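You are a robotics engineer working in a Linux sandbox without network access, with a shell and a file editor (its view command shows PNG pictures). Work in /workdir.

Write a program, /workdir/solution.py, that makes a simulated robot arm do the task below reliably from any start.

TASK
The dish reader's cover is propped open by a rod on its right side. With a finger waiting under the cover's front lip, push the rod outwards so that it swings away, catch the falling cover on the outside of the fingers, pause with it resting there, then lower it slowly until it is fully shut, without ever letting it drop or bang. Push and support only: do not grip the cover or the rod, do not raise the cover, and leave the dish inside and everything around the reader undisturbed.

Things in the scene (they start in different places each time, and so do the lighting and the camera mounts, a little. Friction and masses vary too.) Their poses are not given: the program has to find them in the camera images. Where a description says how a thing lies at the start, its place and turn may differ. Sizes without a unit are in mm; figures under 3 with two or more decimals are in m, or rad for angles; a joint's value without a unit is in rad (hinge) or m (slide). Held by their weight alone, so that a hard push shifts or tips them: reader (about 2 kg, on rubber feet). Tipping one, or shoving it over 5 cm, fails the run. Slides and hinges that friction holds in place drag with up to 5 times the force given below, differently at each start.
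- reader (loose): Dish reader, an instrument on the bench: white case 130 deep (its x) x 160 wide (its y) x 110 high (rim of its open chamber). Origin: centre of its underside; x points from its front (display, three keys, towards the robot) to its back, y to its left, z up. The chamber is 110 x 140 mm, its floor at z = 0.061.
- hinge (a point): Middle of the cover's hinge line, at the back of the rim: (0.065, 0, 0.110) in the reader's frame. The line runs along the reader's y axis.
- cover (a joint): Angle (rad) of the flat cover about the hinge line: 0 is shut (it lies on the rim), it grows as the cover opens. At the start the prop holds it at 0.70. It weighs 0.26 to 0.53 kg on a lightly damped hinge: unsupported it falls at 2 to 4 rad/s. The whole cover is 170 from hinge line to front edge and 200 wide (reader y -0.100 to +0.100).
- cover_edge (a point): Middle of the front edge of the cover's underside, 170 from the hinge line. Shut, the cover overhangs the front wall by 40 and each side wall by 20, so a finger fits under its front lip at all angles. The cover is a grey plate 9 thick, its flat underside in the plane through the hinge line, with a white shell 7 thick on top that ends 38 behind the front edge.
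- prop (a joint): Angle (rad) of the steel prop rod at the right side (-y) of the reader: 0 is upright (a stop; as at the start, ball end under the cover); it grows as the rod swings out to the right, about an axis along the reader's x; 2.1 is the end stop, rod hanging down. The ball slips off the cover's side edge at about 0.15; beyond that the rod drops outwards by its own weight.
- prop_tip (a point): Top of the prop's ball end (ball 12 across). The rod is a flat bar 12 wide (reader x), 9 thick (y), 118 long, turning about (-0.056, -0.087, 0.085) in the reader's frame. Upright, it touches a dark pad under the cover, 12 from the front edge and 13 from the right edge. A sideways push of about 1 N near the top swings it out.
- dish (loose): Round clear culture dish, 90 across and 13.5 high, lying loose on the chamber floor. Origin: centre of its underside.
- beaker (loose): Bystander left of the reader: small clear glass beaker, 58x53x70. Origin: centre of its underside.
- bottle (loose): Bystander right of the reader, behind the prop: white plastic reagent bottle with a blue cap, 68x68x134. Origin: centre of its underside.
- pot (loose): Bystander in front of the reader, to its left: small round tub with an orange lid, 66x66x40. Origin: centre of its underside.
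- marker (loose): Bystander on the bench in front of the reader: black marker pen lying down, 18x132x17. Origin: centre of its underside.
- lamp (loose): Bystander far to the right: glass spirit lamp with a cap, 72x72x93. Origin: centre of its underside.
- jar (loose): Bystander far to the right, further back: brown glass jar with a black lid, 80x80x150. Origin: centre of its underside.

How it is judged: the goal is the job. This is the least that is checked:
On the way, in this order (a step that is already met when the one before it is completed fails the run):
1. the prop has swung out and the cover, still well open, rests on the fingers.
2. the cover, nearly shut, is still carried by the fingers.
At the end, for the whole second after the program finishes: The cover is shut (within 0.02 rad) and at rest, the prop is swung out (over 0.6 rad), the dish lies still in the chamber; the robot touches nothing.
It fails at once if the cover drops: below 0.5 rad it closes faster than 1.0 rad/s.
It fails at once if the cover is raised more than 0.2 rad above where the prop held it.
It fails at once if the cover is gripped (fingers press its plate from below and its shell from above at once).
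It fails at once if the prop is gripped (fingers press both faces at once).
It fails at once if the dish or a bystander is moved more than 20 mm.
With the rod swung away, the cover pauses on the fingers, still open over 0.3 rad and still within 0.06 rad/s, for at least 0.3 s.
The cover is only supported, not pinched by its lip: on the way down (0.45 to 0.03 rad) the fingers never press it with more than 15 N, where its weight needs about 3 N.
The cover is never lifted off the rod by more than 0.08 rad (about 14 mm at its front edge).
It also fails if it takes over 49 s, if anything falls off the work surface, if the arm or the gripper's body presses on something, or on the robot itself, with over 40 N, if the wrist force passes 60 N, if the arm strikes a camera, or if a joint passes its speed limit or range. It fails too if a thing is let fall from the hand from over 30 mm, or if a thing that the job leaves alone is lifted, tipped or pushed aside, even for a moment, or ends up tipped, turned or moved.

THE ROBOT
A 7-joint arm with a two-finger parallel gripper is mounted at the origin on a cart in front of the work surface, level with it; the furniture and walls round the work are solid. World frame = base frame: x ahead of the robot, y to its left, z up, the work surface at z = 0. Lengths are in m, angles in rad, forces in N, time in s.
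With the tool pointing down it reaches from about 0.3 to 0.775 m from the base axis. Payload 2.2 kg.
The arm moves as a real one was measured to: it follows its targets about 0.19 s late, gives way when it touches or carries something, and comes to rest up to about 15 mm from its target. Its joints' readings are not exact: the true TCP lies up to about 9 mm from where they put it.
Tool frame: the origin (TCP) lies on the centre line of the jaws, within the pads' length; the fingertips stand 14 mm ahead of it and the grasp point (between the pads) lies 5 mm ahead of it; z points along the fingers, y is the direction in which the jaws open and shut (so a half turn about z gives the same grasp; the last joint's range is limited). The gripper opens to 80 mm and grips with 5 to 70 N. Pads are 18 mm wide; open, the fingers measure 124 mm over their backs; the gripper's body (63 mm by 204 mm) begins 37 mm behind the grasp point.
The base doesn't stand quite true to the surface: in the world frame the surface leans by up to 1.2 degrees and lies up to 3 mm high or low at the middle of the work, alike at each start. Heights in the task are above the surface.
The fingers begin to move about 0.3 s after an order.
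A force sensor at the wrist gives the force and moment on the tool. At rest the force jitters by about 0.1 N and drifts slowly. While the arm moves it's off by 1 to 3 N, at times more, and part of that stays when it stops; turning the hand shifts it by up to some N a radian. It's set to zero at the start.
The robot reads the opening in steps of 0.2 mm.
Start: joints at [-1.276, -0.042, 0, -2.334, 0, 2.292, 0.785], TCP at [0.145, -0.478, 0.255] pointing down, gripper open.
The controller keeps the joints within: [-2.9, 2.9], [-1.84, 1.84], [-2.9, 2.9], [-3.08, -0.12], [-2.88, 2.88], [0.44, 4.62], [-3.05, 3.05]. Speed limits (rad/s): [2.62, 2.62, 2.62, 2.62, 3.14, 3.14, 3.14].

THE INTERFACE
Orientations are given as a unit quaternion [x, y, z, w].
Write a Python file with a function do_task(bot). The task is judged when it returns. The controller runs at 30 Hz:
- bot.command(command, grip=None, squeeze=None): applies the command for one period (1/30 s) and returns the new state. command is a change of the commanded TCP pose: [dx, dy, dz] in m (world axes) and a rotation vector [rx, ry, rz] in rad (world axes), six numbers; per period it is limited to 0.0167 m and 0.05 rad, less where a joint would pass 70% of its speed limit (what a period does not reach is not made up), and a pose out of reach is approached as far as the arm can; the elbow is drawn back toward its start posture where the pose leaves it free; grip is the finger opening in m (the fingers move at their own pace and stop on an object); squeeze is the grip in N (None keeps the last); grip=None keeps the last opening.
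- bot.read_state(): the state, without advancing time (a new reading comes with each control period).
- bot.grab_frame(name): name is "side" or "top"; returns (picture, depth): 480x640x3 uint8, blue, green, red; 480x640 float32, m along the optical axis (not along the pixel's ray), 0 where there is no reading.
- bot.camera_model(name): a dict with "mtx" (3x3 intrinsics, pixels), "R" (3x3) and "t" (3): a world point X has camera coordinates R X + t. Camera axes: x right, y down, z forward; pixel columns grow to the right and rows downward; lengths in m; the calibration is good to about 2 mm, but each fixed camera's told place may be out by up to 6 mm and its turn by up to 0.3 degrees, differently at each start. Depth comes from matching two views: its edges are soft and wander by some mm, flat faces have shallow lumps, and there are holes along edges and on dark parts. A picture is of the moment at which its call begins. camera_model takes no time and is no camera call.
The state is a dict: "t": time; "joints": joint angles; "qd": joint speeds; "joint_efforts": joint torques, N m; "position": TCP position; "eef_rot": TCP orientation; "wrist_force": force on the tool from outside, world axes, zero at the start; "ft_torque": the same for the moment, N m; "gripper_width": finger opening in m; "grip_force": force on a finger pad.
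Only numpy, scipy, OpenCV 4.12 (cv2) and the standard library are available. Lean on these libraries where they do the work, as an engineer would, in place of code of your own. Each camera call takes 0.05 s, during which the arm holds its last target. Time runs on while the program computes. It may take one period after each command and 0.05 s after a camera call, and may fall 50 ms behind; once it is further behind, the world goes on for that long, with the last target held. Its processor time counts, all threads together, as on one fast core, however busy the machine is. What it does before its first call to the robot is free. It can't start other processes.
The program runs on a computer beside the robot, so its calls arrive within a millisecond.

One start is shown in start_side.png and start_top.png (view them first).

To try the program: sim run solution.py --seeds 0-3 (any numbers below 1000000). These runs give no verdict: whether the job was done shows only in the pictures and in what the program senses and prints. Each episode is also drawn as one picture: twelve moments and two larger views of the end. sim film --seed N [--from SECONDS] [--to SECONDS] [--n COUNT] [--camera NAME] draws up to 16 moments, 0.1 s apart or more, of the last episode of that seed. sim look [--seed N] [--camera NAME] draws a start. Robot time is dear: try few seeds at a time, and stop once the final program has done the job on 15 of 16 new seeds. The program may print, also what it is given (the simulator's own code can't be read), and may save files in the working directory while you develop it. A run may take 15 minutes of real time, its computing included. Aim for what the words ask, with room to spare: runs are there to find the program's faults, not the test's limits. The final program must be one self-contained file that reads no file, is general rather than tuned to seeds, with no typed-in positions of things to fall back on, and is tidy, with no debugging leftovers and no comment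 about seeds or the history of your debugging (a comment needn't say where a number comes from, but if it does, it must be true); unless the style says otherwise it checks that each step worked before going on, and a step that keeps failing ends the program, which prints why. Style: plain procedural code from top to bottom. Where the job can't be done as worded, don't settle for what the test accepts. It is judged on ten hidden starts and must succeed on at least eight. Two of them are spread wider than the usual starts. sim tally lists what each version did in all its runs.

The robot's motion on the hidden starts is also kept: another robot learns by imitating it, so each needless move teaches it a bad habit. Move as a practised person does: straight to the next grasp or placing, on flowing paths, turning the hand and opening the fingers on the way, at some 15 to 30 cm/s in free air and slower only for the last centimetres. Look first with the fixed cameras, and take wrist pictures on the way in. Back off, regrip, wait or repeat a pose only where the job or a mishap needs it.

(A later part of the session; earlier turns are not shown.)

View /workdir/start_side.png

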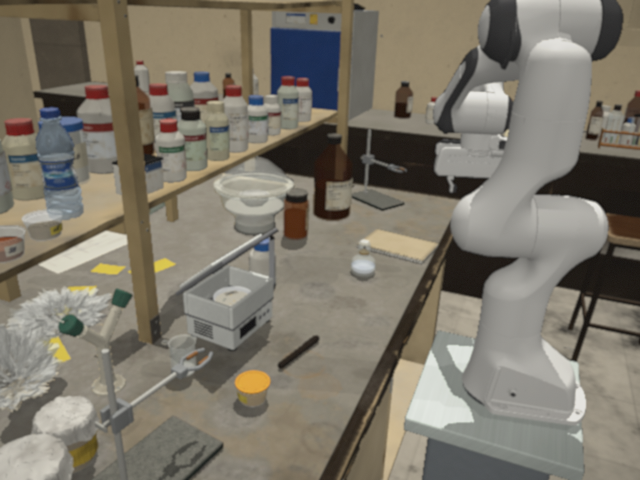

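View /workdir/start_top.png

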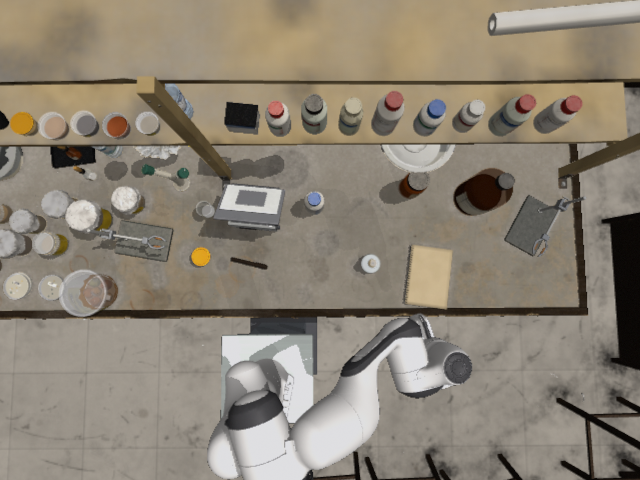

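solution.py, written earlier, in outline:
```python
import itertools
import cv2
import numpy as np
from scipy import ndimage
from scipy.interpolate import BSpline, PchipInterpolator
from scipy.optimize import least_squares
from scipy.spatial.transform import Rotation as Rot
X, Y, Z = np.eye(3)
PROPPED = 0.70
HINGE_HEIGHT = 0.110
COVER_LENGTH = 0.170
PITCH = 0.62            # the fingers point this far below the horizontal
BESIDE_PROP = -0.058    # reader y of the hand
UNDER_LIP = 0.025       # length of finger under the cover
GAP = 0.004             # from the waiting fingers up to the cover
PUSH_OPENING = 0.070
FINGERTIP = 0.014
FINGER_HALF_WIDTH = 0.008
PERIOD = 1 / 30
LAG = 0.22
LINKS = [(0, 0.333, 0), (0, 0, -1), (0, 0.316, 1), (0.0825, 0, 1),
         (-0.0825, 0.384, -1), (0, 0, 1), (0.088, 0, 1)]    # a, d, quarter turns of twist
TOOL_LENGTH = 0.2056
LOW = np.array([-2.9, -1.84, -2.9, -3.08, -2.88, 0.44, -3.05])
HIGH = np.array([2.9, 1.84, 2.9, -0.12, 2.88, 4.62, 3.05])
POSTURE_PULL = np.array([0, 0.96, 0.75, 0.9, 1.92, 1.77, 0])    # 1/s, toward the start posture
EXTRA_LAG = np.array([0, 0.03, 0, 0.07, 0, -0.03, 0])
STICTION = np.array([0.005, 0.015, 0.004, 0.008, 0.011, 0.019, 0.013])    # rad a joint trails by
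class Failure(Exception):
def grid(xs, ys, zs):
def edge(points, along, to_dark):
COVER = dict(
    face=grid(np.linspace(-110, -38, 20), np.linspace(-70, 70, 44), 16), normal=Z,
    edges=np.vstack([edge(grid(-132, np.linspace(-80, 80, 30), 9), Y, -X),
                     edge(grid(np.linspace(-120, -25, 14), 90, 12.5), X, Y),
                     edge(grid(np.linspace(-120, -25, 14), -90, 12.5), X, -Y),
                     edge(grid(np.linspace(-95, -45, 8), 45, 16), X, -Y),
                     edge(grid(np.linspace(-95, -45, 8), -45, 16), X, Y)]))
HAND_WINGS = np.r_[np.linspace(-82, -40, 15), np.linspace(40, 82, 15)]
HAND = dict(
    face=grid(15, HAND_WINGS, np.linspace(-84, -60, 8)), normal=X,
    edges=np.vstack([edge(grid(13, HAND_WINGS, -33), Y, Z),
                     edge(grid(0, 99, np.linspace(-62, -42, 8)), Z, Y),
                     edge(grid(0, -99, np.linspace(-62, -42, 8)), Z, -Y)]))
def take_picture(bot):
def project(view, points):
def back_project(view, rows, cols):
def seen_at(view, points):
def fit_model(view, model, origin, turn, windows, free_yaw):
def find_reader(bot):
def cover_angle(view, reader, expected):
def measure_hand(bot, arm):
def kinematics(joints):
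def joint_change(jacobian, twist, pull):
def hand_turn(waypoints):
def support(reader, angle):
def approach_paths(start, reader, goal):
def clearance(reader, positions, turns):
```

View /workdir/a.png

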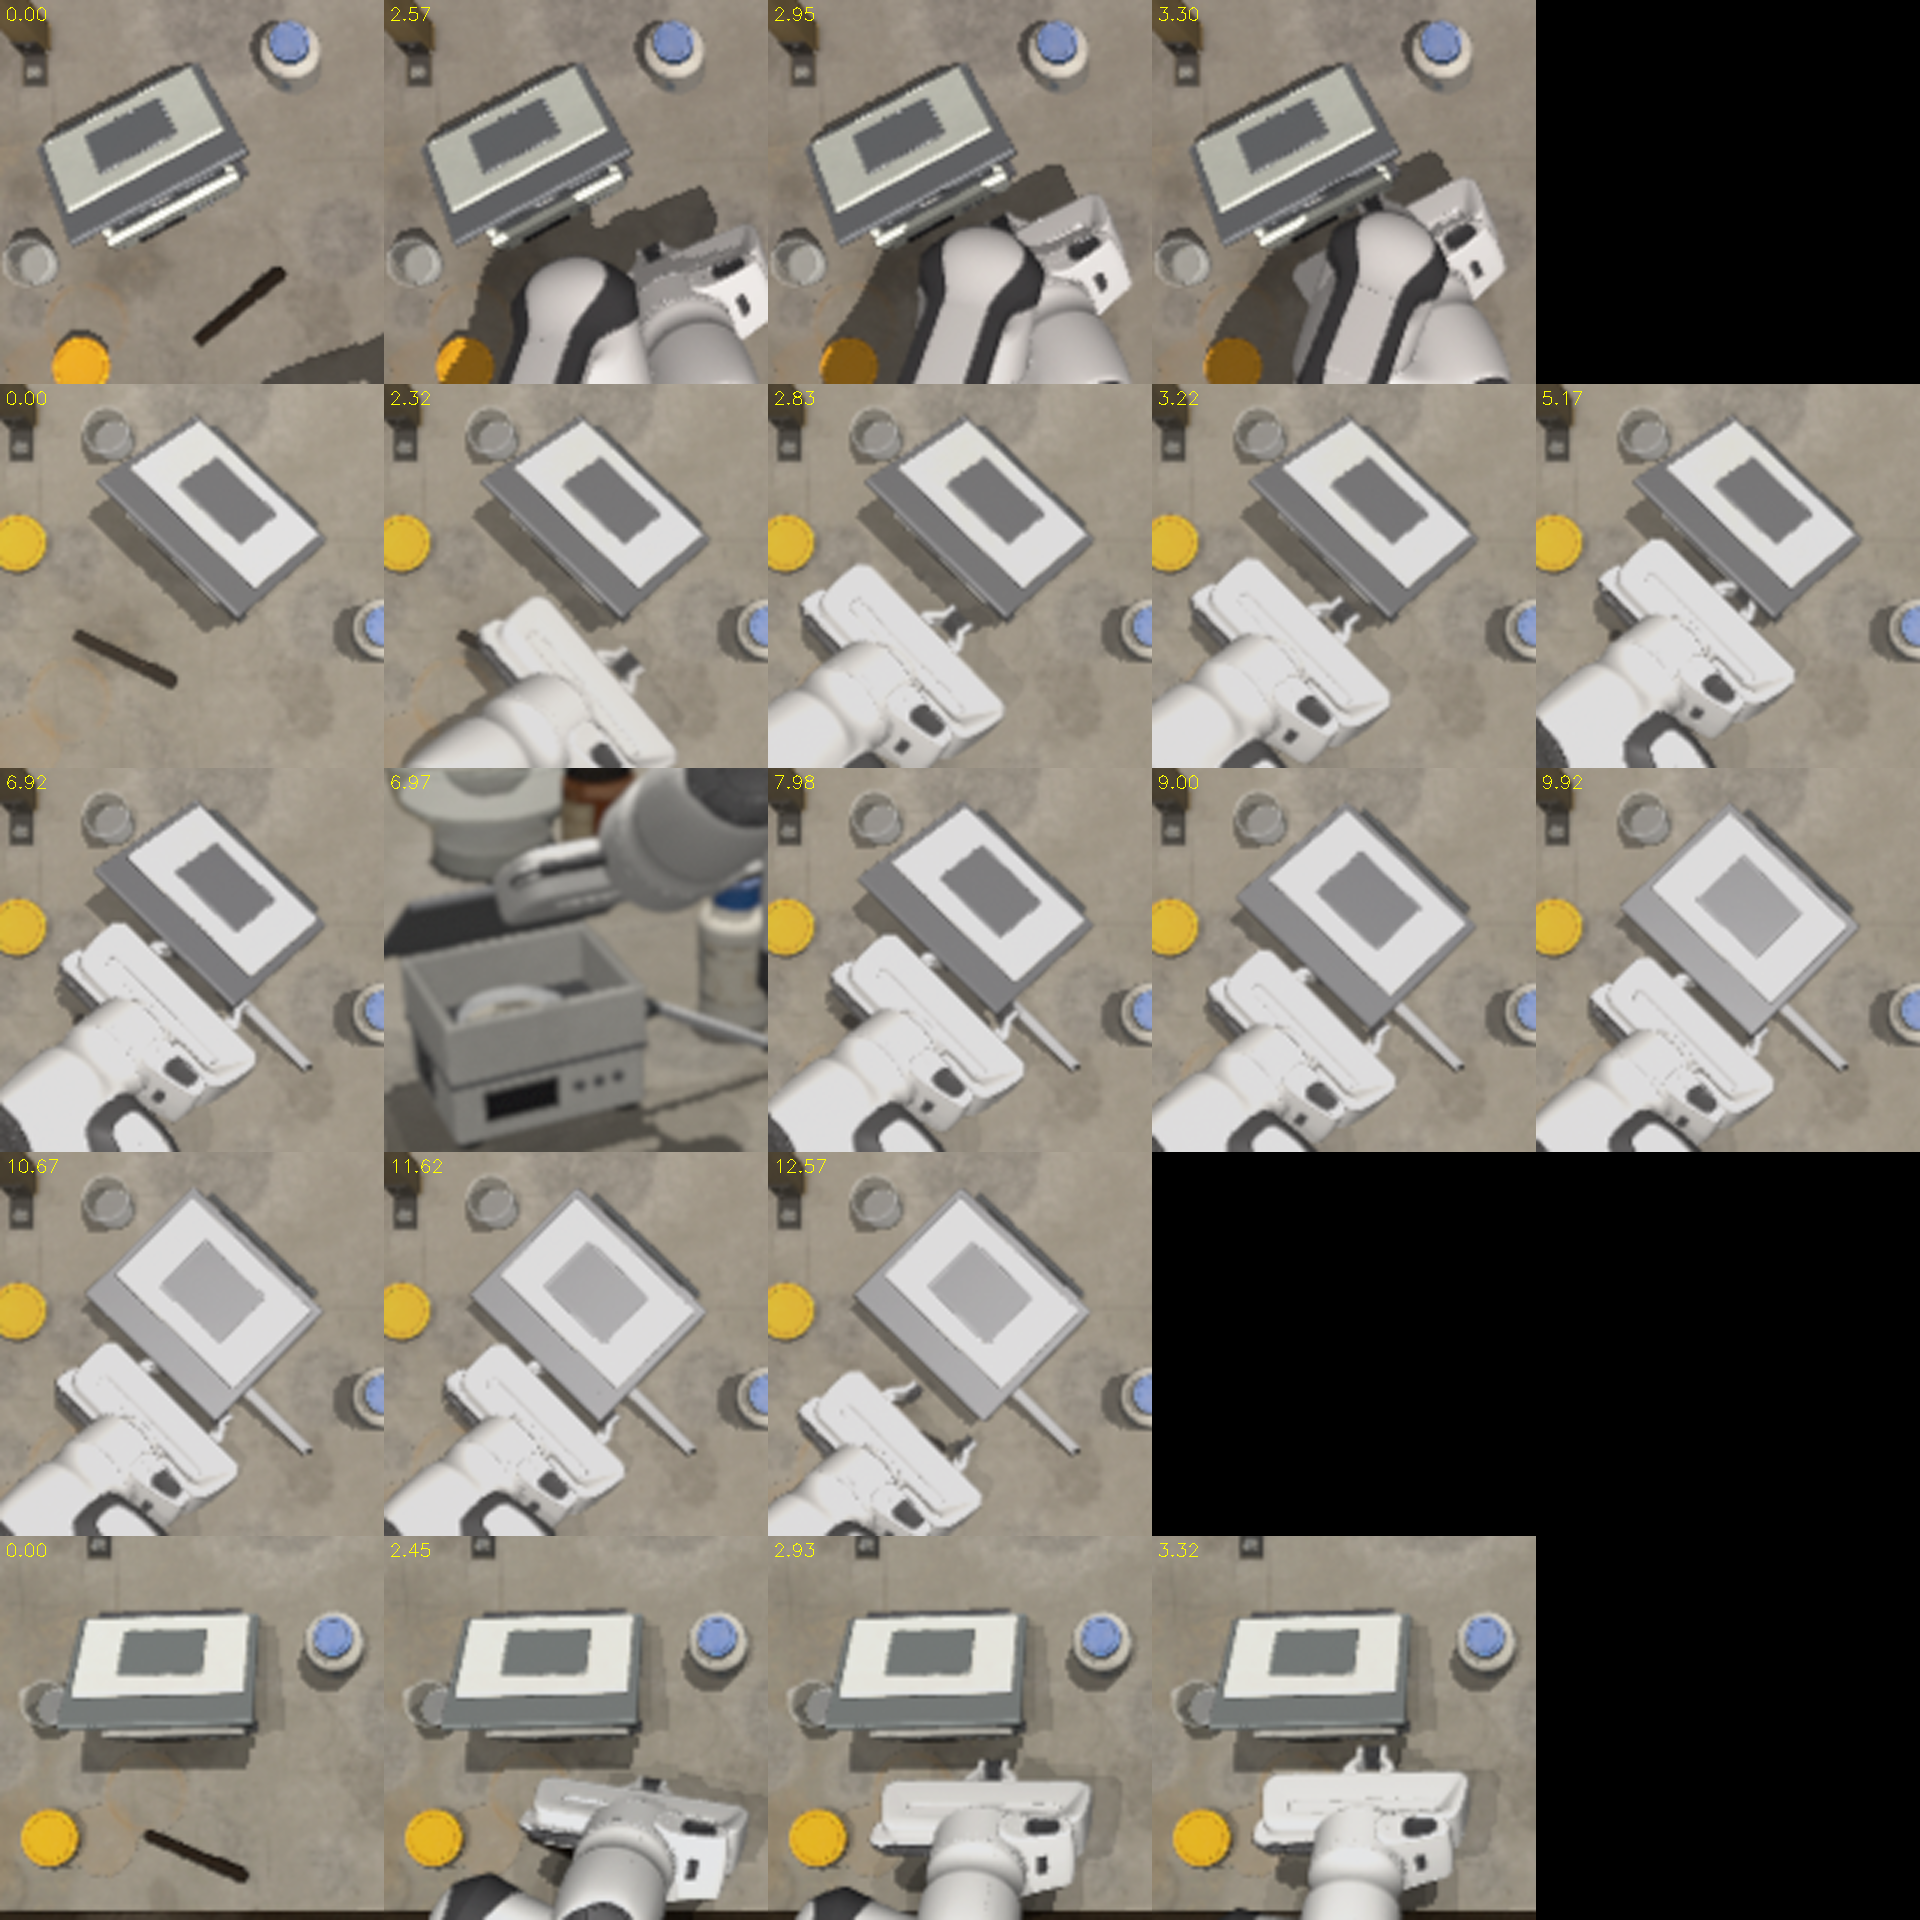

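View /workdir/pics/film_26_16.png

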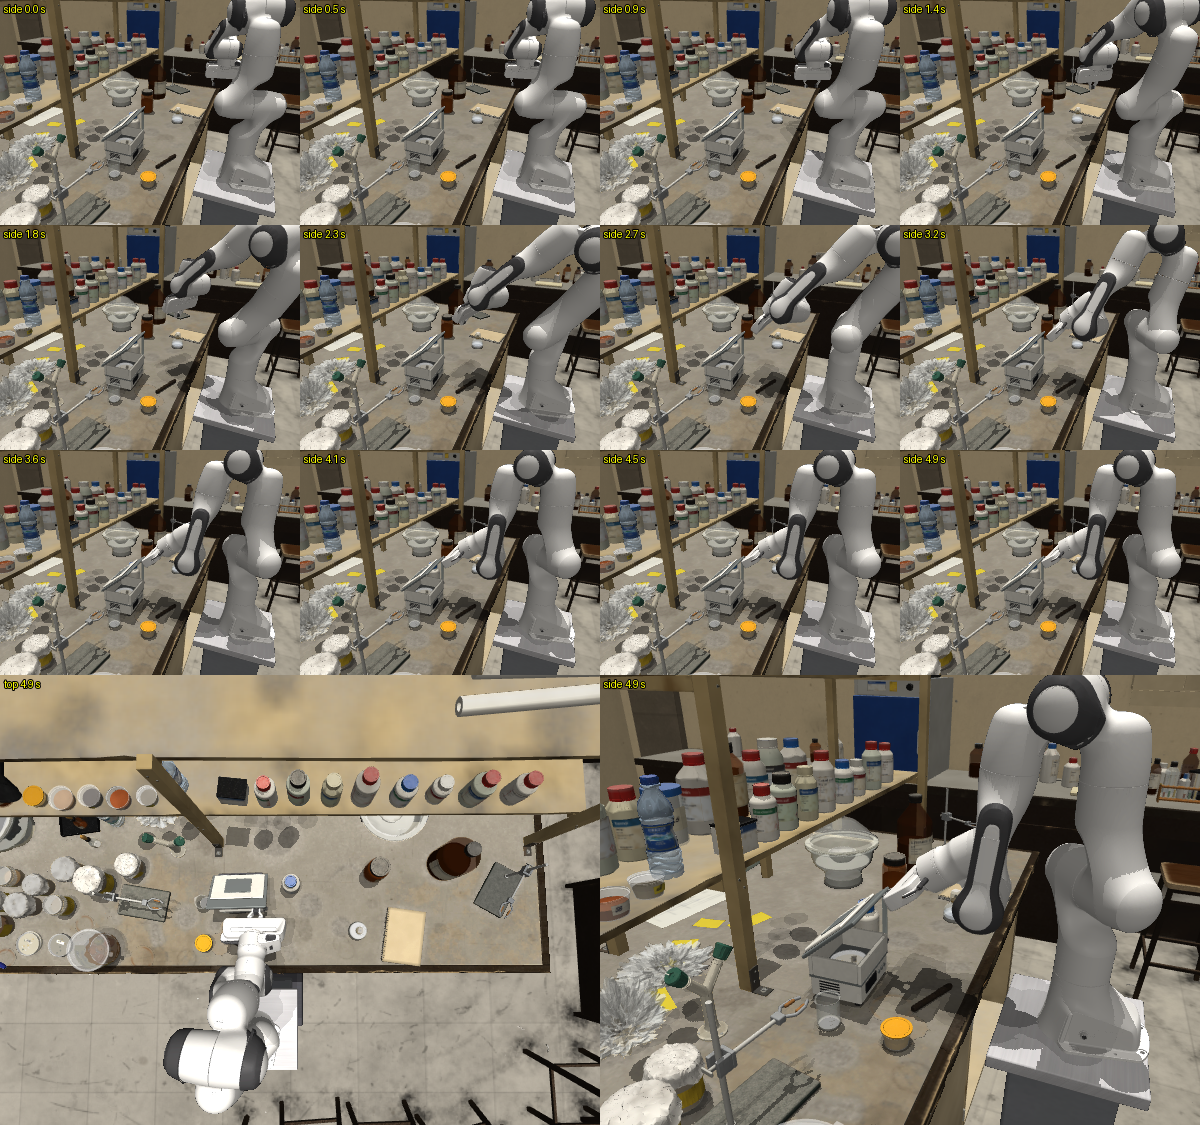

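```bash
cd /workdir; cat > fitc.py <<'E'
import numpy as np,pickle,glob,sys
from scipy.spatial.transform import Rotation as Rot
from scipy.optimize import least_squares
from multiprocessing import Pool
import solution as S
np.set_printoptions(precision=4,suppress=True,linewidth=200)
VM=np.array([2.62]*4+[3.14]*3)*.7/30
QS=np.array([-1.276,-.042,0,-2.334,0,2.292,.785])
LOGS=[]
for f in sorted(glob.glob("data/[pr]_*")):
    D=pickle.load(open(f,"rb"))
    if "cmd" in D: L=D["cmd"];c=np.array([s["c"] for s in L])
    else:
        L=D["log"];s0=D["shots"][0]["s"];P=np.array([s0["position"]]+[s["cp"] for s in L]);R=Rot.from_quat([s0["eef_rot"]]+[s["cq"] for s in L]);c=np.c_[np.diff(P,axis=0),(R[1:]*R[:-1].inv()).as_rotvec()]
    LOGS.append((f,np.array([s["t"] for s in L]),c,np.array([s["joints"] for s in L])))
def ctl(q,c,W,lam,G,iters=3):
    p,R,J=S.kinematics(q);p=p+c[:3];R=Rot.from_rotvec(c[3:]).as_matrix()@R;q0=q
    for i in range(iters):
        pp,RR,J=S.kinematics(q);e=np.c_[p-pp,np.cross(RR,R,axis=1).sum(2)/2];Jt=G[:,:,None]*J.swapaxes(1,2);z=W*(QS-q)/iters/30
        A=J@Jt;Jz=J@z[...,None]
        q=q+z+(Jt@(np.linalg.solve(A+lam[:,None,None]**2*np.eye(6),e[...,None])-np.linalg.solve(A+1e-8*np.eye(6),Jz)))[...,0];q=np.clip(q,S.LOW,S.HIGH)
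    d=q-q0;return q0+d/np.maximum(1,(abs(d)/VM).max(1))[:,None]
def sim(a):
    X,k=a;_,T,C,M=LOGS[k];W,G,d,b,dl,tau=(X[:,i*7:i*7+7] for i in range(6));lam=X[:,42]
    q=np.tile(M[0],(len(X),1));Q=[]
    for c in C: q=ctl(q,c,W,lam,G);Q.append(q)
    Q=np.array(Q);tt=np.arange(T[0],T[-1]+1e-3,1/60);U=Q[np.clip(np.searchsorted(T-1/30-1e-4,tt)-1,0,None)];q=Q[0];o=[]
    I,Jx=np.indices(q.shape);n=np.floor(dl*60).astype(int);fr=dl*60-n
    for i in range(len(tt)):
        o.append(q);u=U[np.maximum(i-n,0),I,Jx]*(1-fr)+fr*U[np.maximum(i-n-1,0),I,Jx];e=u-q-b;q=q+np.sign(e)*np.maximum(abs(e)-d,0)/tau/60
    return (np.array(o)[np.rint((T-T[0])*60).astype(int)]-M[:,None]).transpose(1,0,2)
x0=np.r_[0,.96,.75,.9,1.92,1.77,0, np.ones(7), .008,.0175,.005,.009,.013,.022,.016, 0,-.007,0,.003,0,.012,0, np.full(7,.11), np.full(7,.11), .018]
sc=np.r_[np.full(7,1),np.full(7,.3),np.full(14,.01),np.full(14,.05),.02]
if __name__=="__main__":
    P=Pool(4)
    def ev(X): return np.concatenate([r.reshape(len(X),-1) for r in P.map(sim,[(X,k) for k in range(len(LOGS))])],1)
    pr=np.r_[np.full(7,.003),np.full(7,.03),np.full(29,.02)]/sc
    f=lambda x:np.r_[ev(x[None])[0],pr*(x-x0)]
    def jac(x):
        r=ev(np.vstack([x,x+np.diag(sc*.003)]));return np.vstack([((r[1:]-r[0])/(sc*.003)[:,None]).T,np.diag(pr)])
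    lo=np.r_[np.full(7,-5),np.full(7,.05),np.zeros(7),np.full(7,-1),np.zeros(7),np.full(7,.03),0]
    r=least_squares(f,x0,jac,x_scale=sc,loss="soft_l1",f_scale=.005,max_nfev=30,bounds=(lo,np.inf));np.save("fit.npy",r.x)
    for n,v in zip("W G d b delay tau".split(),r.x[:42].reshape(6,7)): print(n,v)
    print(r.x[42])
    for k in range(len(LOGS)): print(LOGS[k][0],np.sqrt((sim((x0[None],k))[0]**2).mean(0)),np.sqrt((sim((r.x[None],k))[0]**2).mean(0)))
E
time OMP_NUM_THREADS=1 python3 fitc.py
```

```text
W [0.0097 0.464  0.8166 4.479  0.9189 1.1602 0.0804]
G [1.013  0.9455 1.1855 0.5998 0.9228 0.8528 1.0899]
d [0.0151 0.0205 0.0135 0.0051 0.0214 0.0212 0.0253]
b [-0.0027 -0.0095 -0.001   0.0032  0.0075  0.008  -0.0047]
delay [0.0919 0.1397 0.1224 0.1748 0.1096 0.0908 0.1111]
tau [0.1147 0.1216 0.0914 0.1345 0.09   0.1098 0.0977]
0.012034276008910773
data/p_6247.pkl [0.1968 0.0539 0.1907 0.0495 0.2291 0.0525 0.167 ] [0.0057 0.0045 0.0078 0.0043 0.0096 0.0069 0.0116]
data/p_6331.pkl [0.097  0.0091 0.0981 0.012  0.0596 0.0062 0.0498] [0.0053 0.0038 0.0047 0.0042 0.0035 0.004  0.0033]
data/r_569_39.pkl [0.1465 0.0355 0.1421 0.0228 0.1194 0.0115 0.0952] [0.0433 0.0127 0.0421 0.0084 0.0316 0.0123 0.0291]
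data/r_610_38.pkl [0.0653 0.0069 0.0726 0.0176 0.0193 0.0119 0.01  ] [0.0105 0.0031 0.005  0.0074 0.0045 0.0073 0.0054]
data/r_617_-136.pkl [0.0132 0.0147 0.0235 0.0119 0.0749 0.0107 0.0622] [0.009  0.0047 0.0044 0.0057 0.0027 0.0043 0.0079]
data/r_697_-1.pkl [0.0511 0.0081 0.0556 0.0117 0.0312 0.009  0.0344] [0.0055 0.0047 0.0097 0.0052 0.0034 0.0061 0.0048]

real	0m29.739s
user	1m33.624s
sys	0m0.613s
```

```bash
cd /workdir; python3 - <<'E'
s=open("fitc.py").read()
s=s.replace("Jt=G[:,:,None]*J.swapaxes(1,2);z=W*(QS-q)/iters/30","Jt=J.swapaxes(1,2);g=G-1;z=W*(QS-q);z[:,3]+=10*g[:,0]+50*g[:,1]*np.maximum(0,-2.75+g[:,2]-q[:,3]);z[:,5]+=3*g[:,3];z[:,1]+=3*g[:,4];z=z/iters/30")
s=s.replace("np.linalg.solve(A+1e-8*np.eye(6),Jz)","np.linalg.solve(A+((g[:,5]*.1+.01)**2)[:,None,None]*np.eye(6),Jz)")
s=s.replace('x0=np.r_[0,.96,.75,.9,1.92,1.77,0, np.ones(7), .008,.0175,.005,.009,.013,.022,.016,','x0=np.r_[0,.8,.8,3,.9,1,0, 1,1.03,1,1,1,1,1, .015,.02,.013,.006,.021,.021,.025,').replace("np.full(7,.03),np.full(29","np.full(7,.003),np.full(29").replace("fit.npy","fit2.npy")
open("fitc2.py","w").write(s)
E
time OMP_NUM_THREADS=1 python3 fitc2.py
```

```text
W [0.0096 0.4727 0.5581 3.3401 1.0086 1.294  0.045 ]
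G [1.0926 1.3376 0.9804 1.0339 0.9448 0.9638 1.    ]
d [0.0134 0.0195 0.0117 0.0056 0.0208 0.021  0.0239]
b [-0.0045 -0.0094 -0.0009  0.0044  0.0072  0.0062 -0.0048]
delay [0.1118 0.1363 0.117  0.1625 0.0994 0.0979 0.1073]
tau [0.101  0.1246 0.0996 0.1467 0.0999 0.1035 0.1043]
0.0075617893638927425
data/p_6247.pkl [0.044  0.0232 0.0396 0.0184 0.055  0.0084 0.0501] [0.008  0.0039 0.0062 0.0054 0.0053 0.005  0.0063]
data/p_6331.pkl [0.0341 0.0077 0.0316 0.0127 0.0205 0.0084 0.0114] [0.0049 0.004  0.0055 0.0048 0.0024 0.0032 0.0034]
data/r_569_39.pkl [0.0859 0.0291 0.0861 0.0247 0.06   0.0107 0.0513] [0.0129 0.0039 0.0144 0.0107 0.0057 0.0048 0.0063]
data/r_610_38.pkl [0.0099 0.0054 0.0155 0.0198 0.0149 0.0125 0.0083] [0.0088 0.0029 0.007  0.0077 0.0037 0.0062 0.0052]
data/r_617_-136.pkl [0.0079 0.0131 0.019  0.0129 0.0329 0.0119 0.0304] [0.0075 0.004  0.0052 0.0058 0.0039 0.0041 0.0075]
data/r_697_-1.pkl [0.0318 0.0082 0.0325 0.0133 0.0137 0.0107 0.0198] [0.0042 0.0044 0.0105 0.0054 0.0027 0.0059 0.0045]

real	0m32.053s
user	1m41.489s
sys	0m0.548s
```

```bash
cd /workdir; python3 - <<'E'
s=open("fitc2.py").read()
s=s.replace("z[:,3]+=10*g[:,0]+50*g[:,1]*np.maximum(0,-2.75+g[:,2]-q[:,3]);z[:,5]+=3*g[:,3];z[:,1]+=3*g[:,4];","mg=.35+g[:,2:3];pw=1+g[:,3:4]*3;z=z+(6+20*g[:,1:2])*(np.maximum(0,(S.LOW-q)/mg+1)**pw-np.maximum(0,(q-S.HIGH)/mg+1)**pw);")
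s=s.replace("0,.8,.8,3,.9,1,0, 1,1.03,1,1,1,1,1,","0,.6,.6,3,.9,1,0, 1,1.0,1,1,1,1,1,").replace("fit2.npy","fit3.npy")
open("fitc3.py","w").write(s)
E
time OMP_NUM_THREADS=1 python3 fitc3.py
```

```text
W [0.0045 0.3345 0.5856 3.3552 0.7791 0.8823 0.0563]
G [1.     0.9937 0.9625 1.1136 1.     0.9692 1.    ]
d [0.0124 0.0201 0.011  0.0049 0.0208 0.0209 0.0238]
b [-0.0045 -0.0096 -0.001   0.0043  0.0066  0.0069 -0.0046]
delay [0.1183 0.1416 0.1308 0.1879 0.1101 0.0977 0.1092]
tau [0.0973 0.1178 0.0857 0.1246 0.0881 0.1029 0.1023]
0.0008470955569385698
data/p_6247.pkl [0.0082 0.0122 0.0064 0.0117 0.0175 0.0141 0.0254] [0.0094 0.0048 0.0062 0.0045 0.0075 0.005  0.0094]
data/p_6331.pkl [0.0096 0.0084 0.0128 0.0132 0.0045 0.0094 0.0047] [0.0047 0.0039 0.0053 0.0042 0.0022 0.0034 0.0031]
data/r_569_39.pkl [0.0185 0.0166 0.0207 0.0251 0.0098 0.014  0.0046] [0.011  0.0039 0.0125 0.0098 0.0068 0.0052 0.0055]
data/r_610_38.pkl [0.0128 0.0055 0.0093 0.0197 0.0126 0.0131 0.0072] [0.0078 0.003  0.0069 0.0081 0.003  0.0064 0.005 ]
data/r_617_-136.pkl [0.008  0.0108 0.0128 0.0134 0.0187 0.0125 0.0207] [0.0073 0.004  0.0059 0.0061 0.0055 0.0042 0.0087]
data/r_697_-1.pkl [0.0139 0.0082 0.0071 0.0134 0.007  0.0109 0.0088] [0.0047 0.0045 0.0086 0.0053 0.002  0.0059 0.0041]

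real	0m32.590s
user	1m44.085s
sys	0m0.571s
```

```bash
cd /workdir; cat > an12.py <<'E'
import pickle,sys,solution as S,cv2,numpy as np,glob
from scipy.spatial.transform import Rotation as Rot
np.set_printoptions(precision=0,suppress=True,linewidth=170)
for f in ("data/r_697_-1.pkl","data/r_617_-136.pkl"):
    D=pickle.load(open(f,"rb"));h,q=D["reader"];T=Rot.from_quat(q)
    mk=lambda f:dict(D["m"]["top"],grey=cv2.cvtColor(f[0],cv2.COLOR_BGR2GRAY).astype(np.float32),depth=f[1])
    for k in (4,5,-1):
        v=mk(D["shots"][k][2]);r=np.linspace(.04,.125,12);print(f,k)
        for dx in (-.009,-.004,0,.004,.009):
            P=np.c_[0*r-.121+dx,-.087-r*np.sin(2.1),-.025+r*np.cos(2.1)];print((T.inv().apply(S.seen_at(v,h+T.apply(P))-h)[:,2]+.11)*1e3)
E
python3 an12.py
```

```text
data/r_697_-1.pkl 4
[221. 194.  nan  nan  nan  nan   6.   9.   5.   5.   6.   3.]
[nan nan nan nan 23. 12.  6.  8.  5.  7.  3.  2.]
[34. 13. 38. 22.  8. 11.  8.  6.  2.  3. 11.  7.]
[ 7.  2.  9.  3. 10.  7. 11.  3.  8.  5. -1.  1.]
[ 1. -2.  4.  1. 10.  5.  7.  7.  6.  2.  5.  7.]
data/r_697_-1.pkl 5
[232. 237. 228.  nan  nan  41.  38.  28.  29.  31.  14.   2.]
[ nan  nan 200.  nan  58.  50.  36.  30.  30.  28.  17.  11.]
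[102.  nan  nan  81.  35.  27.  27.  18.  23.  23.  19.  12.]
[nan nan nan 41. 25.  9. 13.  9. 13. 12. 13. 11.]
[13. 16. 11.  9. 10.  5.  4.  5. -0.  8.  3.  0.]
data/r_697_-1.pkl -1
[28. 39. 55. 51. nan 42. 37. 18. 16. 22.  9.  7.]
[57. 55. 56. 48. 38. 44. 37. 33. 28. 21. 16. 10.]
[56. 49. 53. 40. nan nan 29. 29. 27. 23. 13.  9.]
[nan nan 18. nan 13.  8. nan 15. 19.  8.  9. 10.]
[ 8.  8.  5.  6.  1.  8.  9.  4.  8. -2.  8.  8.]
data/r_617_-136.pkl 4
[ 0.  1. -3.  1. -4.  0.  2.  1. -1. -0. -4. -2.]
[ 7. -8. -3.  1.  5. -1. -1.  2.  3. -8.  1. -3.]
[-7. -2. -2.  5. -4.  4.  3. -3. -1. -2. -6. -2.]
[-2. -3.  2. -8.  6.  5. -3. -1. -2. -0. -4. -1.]
[ 2.  2.  1.  7.  8.  8.  8.  1.  7. -1. -7.  1.]
data/r_617_-136.pkl 5
[45. 42. nan nan 26. 17.  7.  7.  8. -1.  3.  6.]
[57. 56. 50. 45. 43. 38. 39. 31. 24. 10. 13.  9.]
[61. 56. 48. 44. 50. 44. 42. 40. 38. 28. 20. nan]
[54. 46. 42. 34. 38. 27. 34. 34. 33. 31. 18. 13.]
[25. 27. 26. 12. 12.  4. 15. 11. 16. 18.  9.  3.]
data/r_617_-136.pkl -1
[45. 44. nan 24. 15. 15.  5. 10. 15.  9.  3. -1.]
[61. 57. 51. 41. 42. 31. 29. 28. 17. 19. 14. 10.]
[51. 59. 50. 55. 48. 49. 36. 34. 29. 26. 25. 14.]
[40. 51. 46. 46. 43. nan 36. 32. 34. 28. 20.  9.]
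[11. 23. 20. 13. 25. 15. 21.  8. 15. 13.  9.  3.]
```

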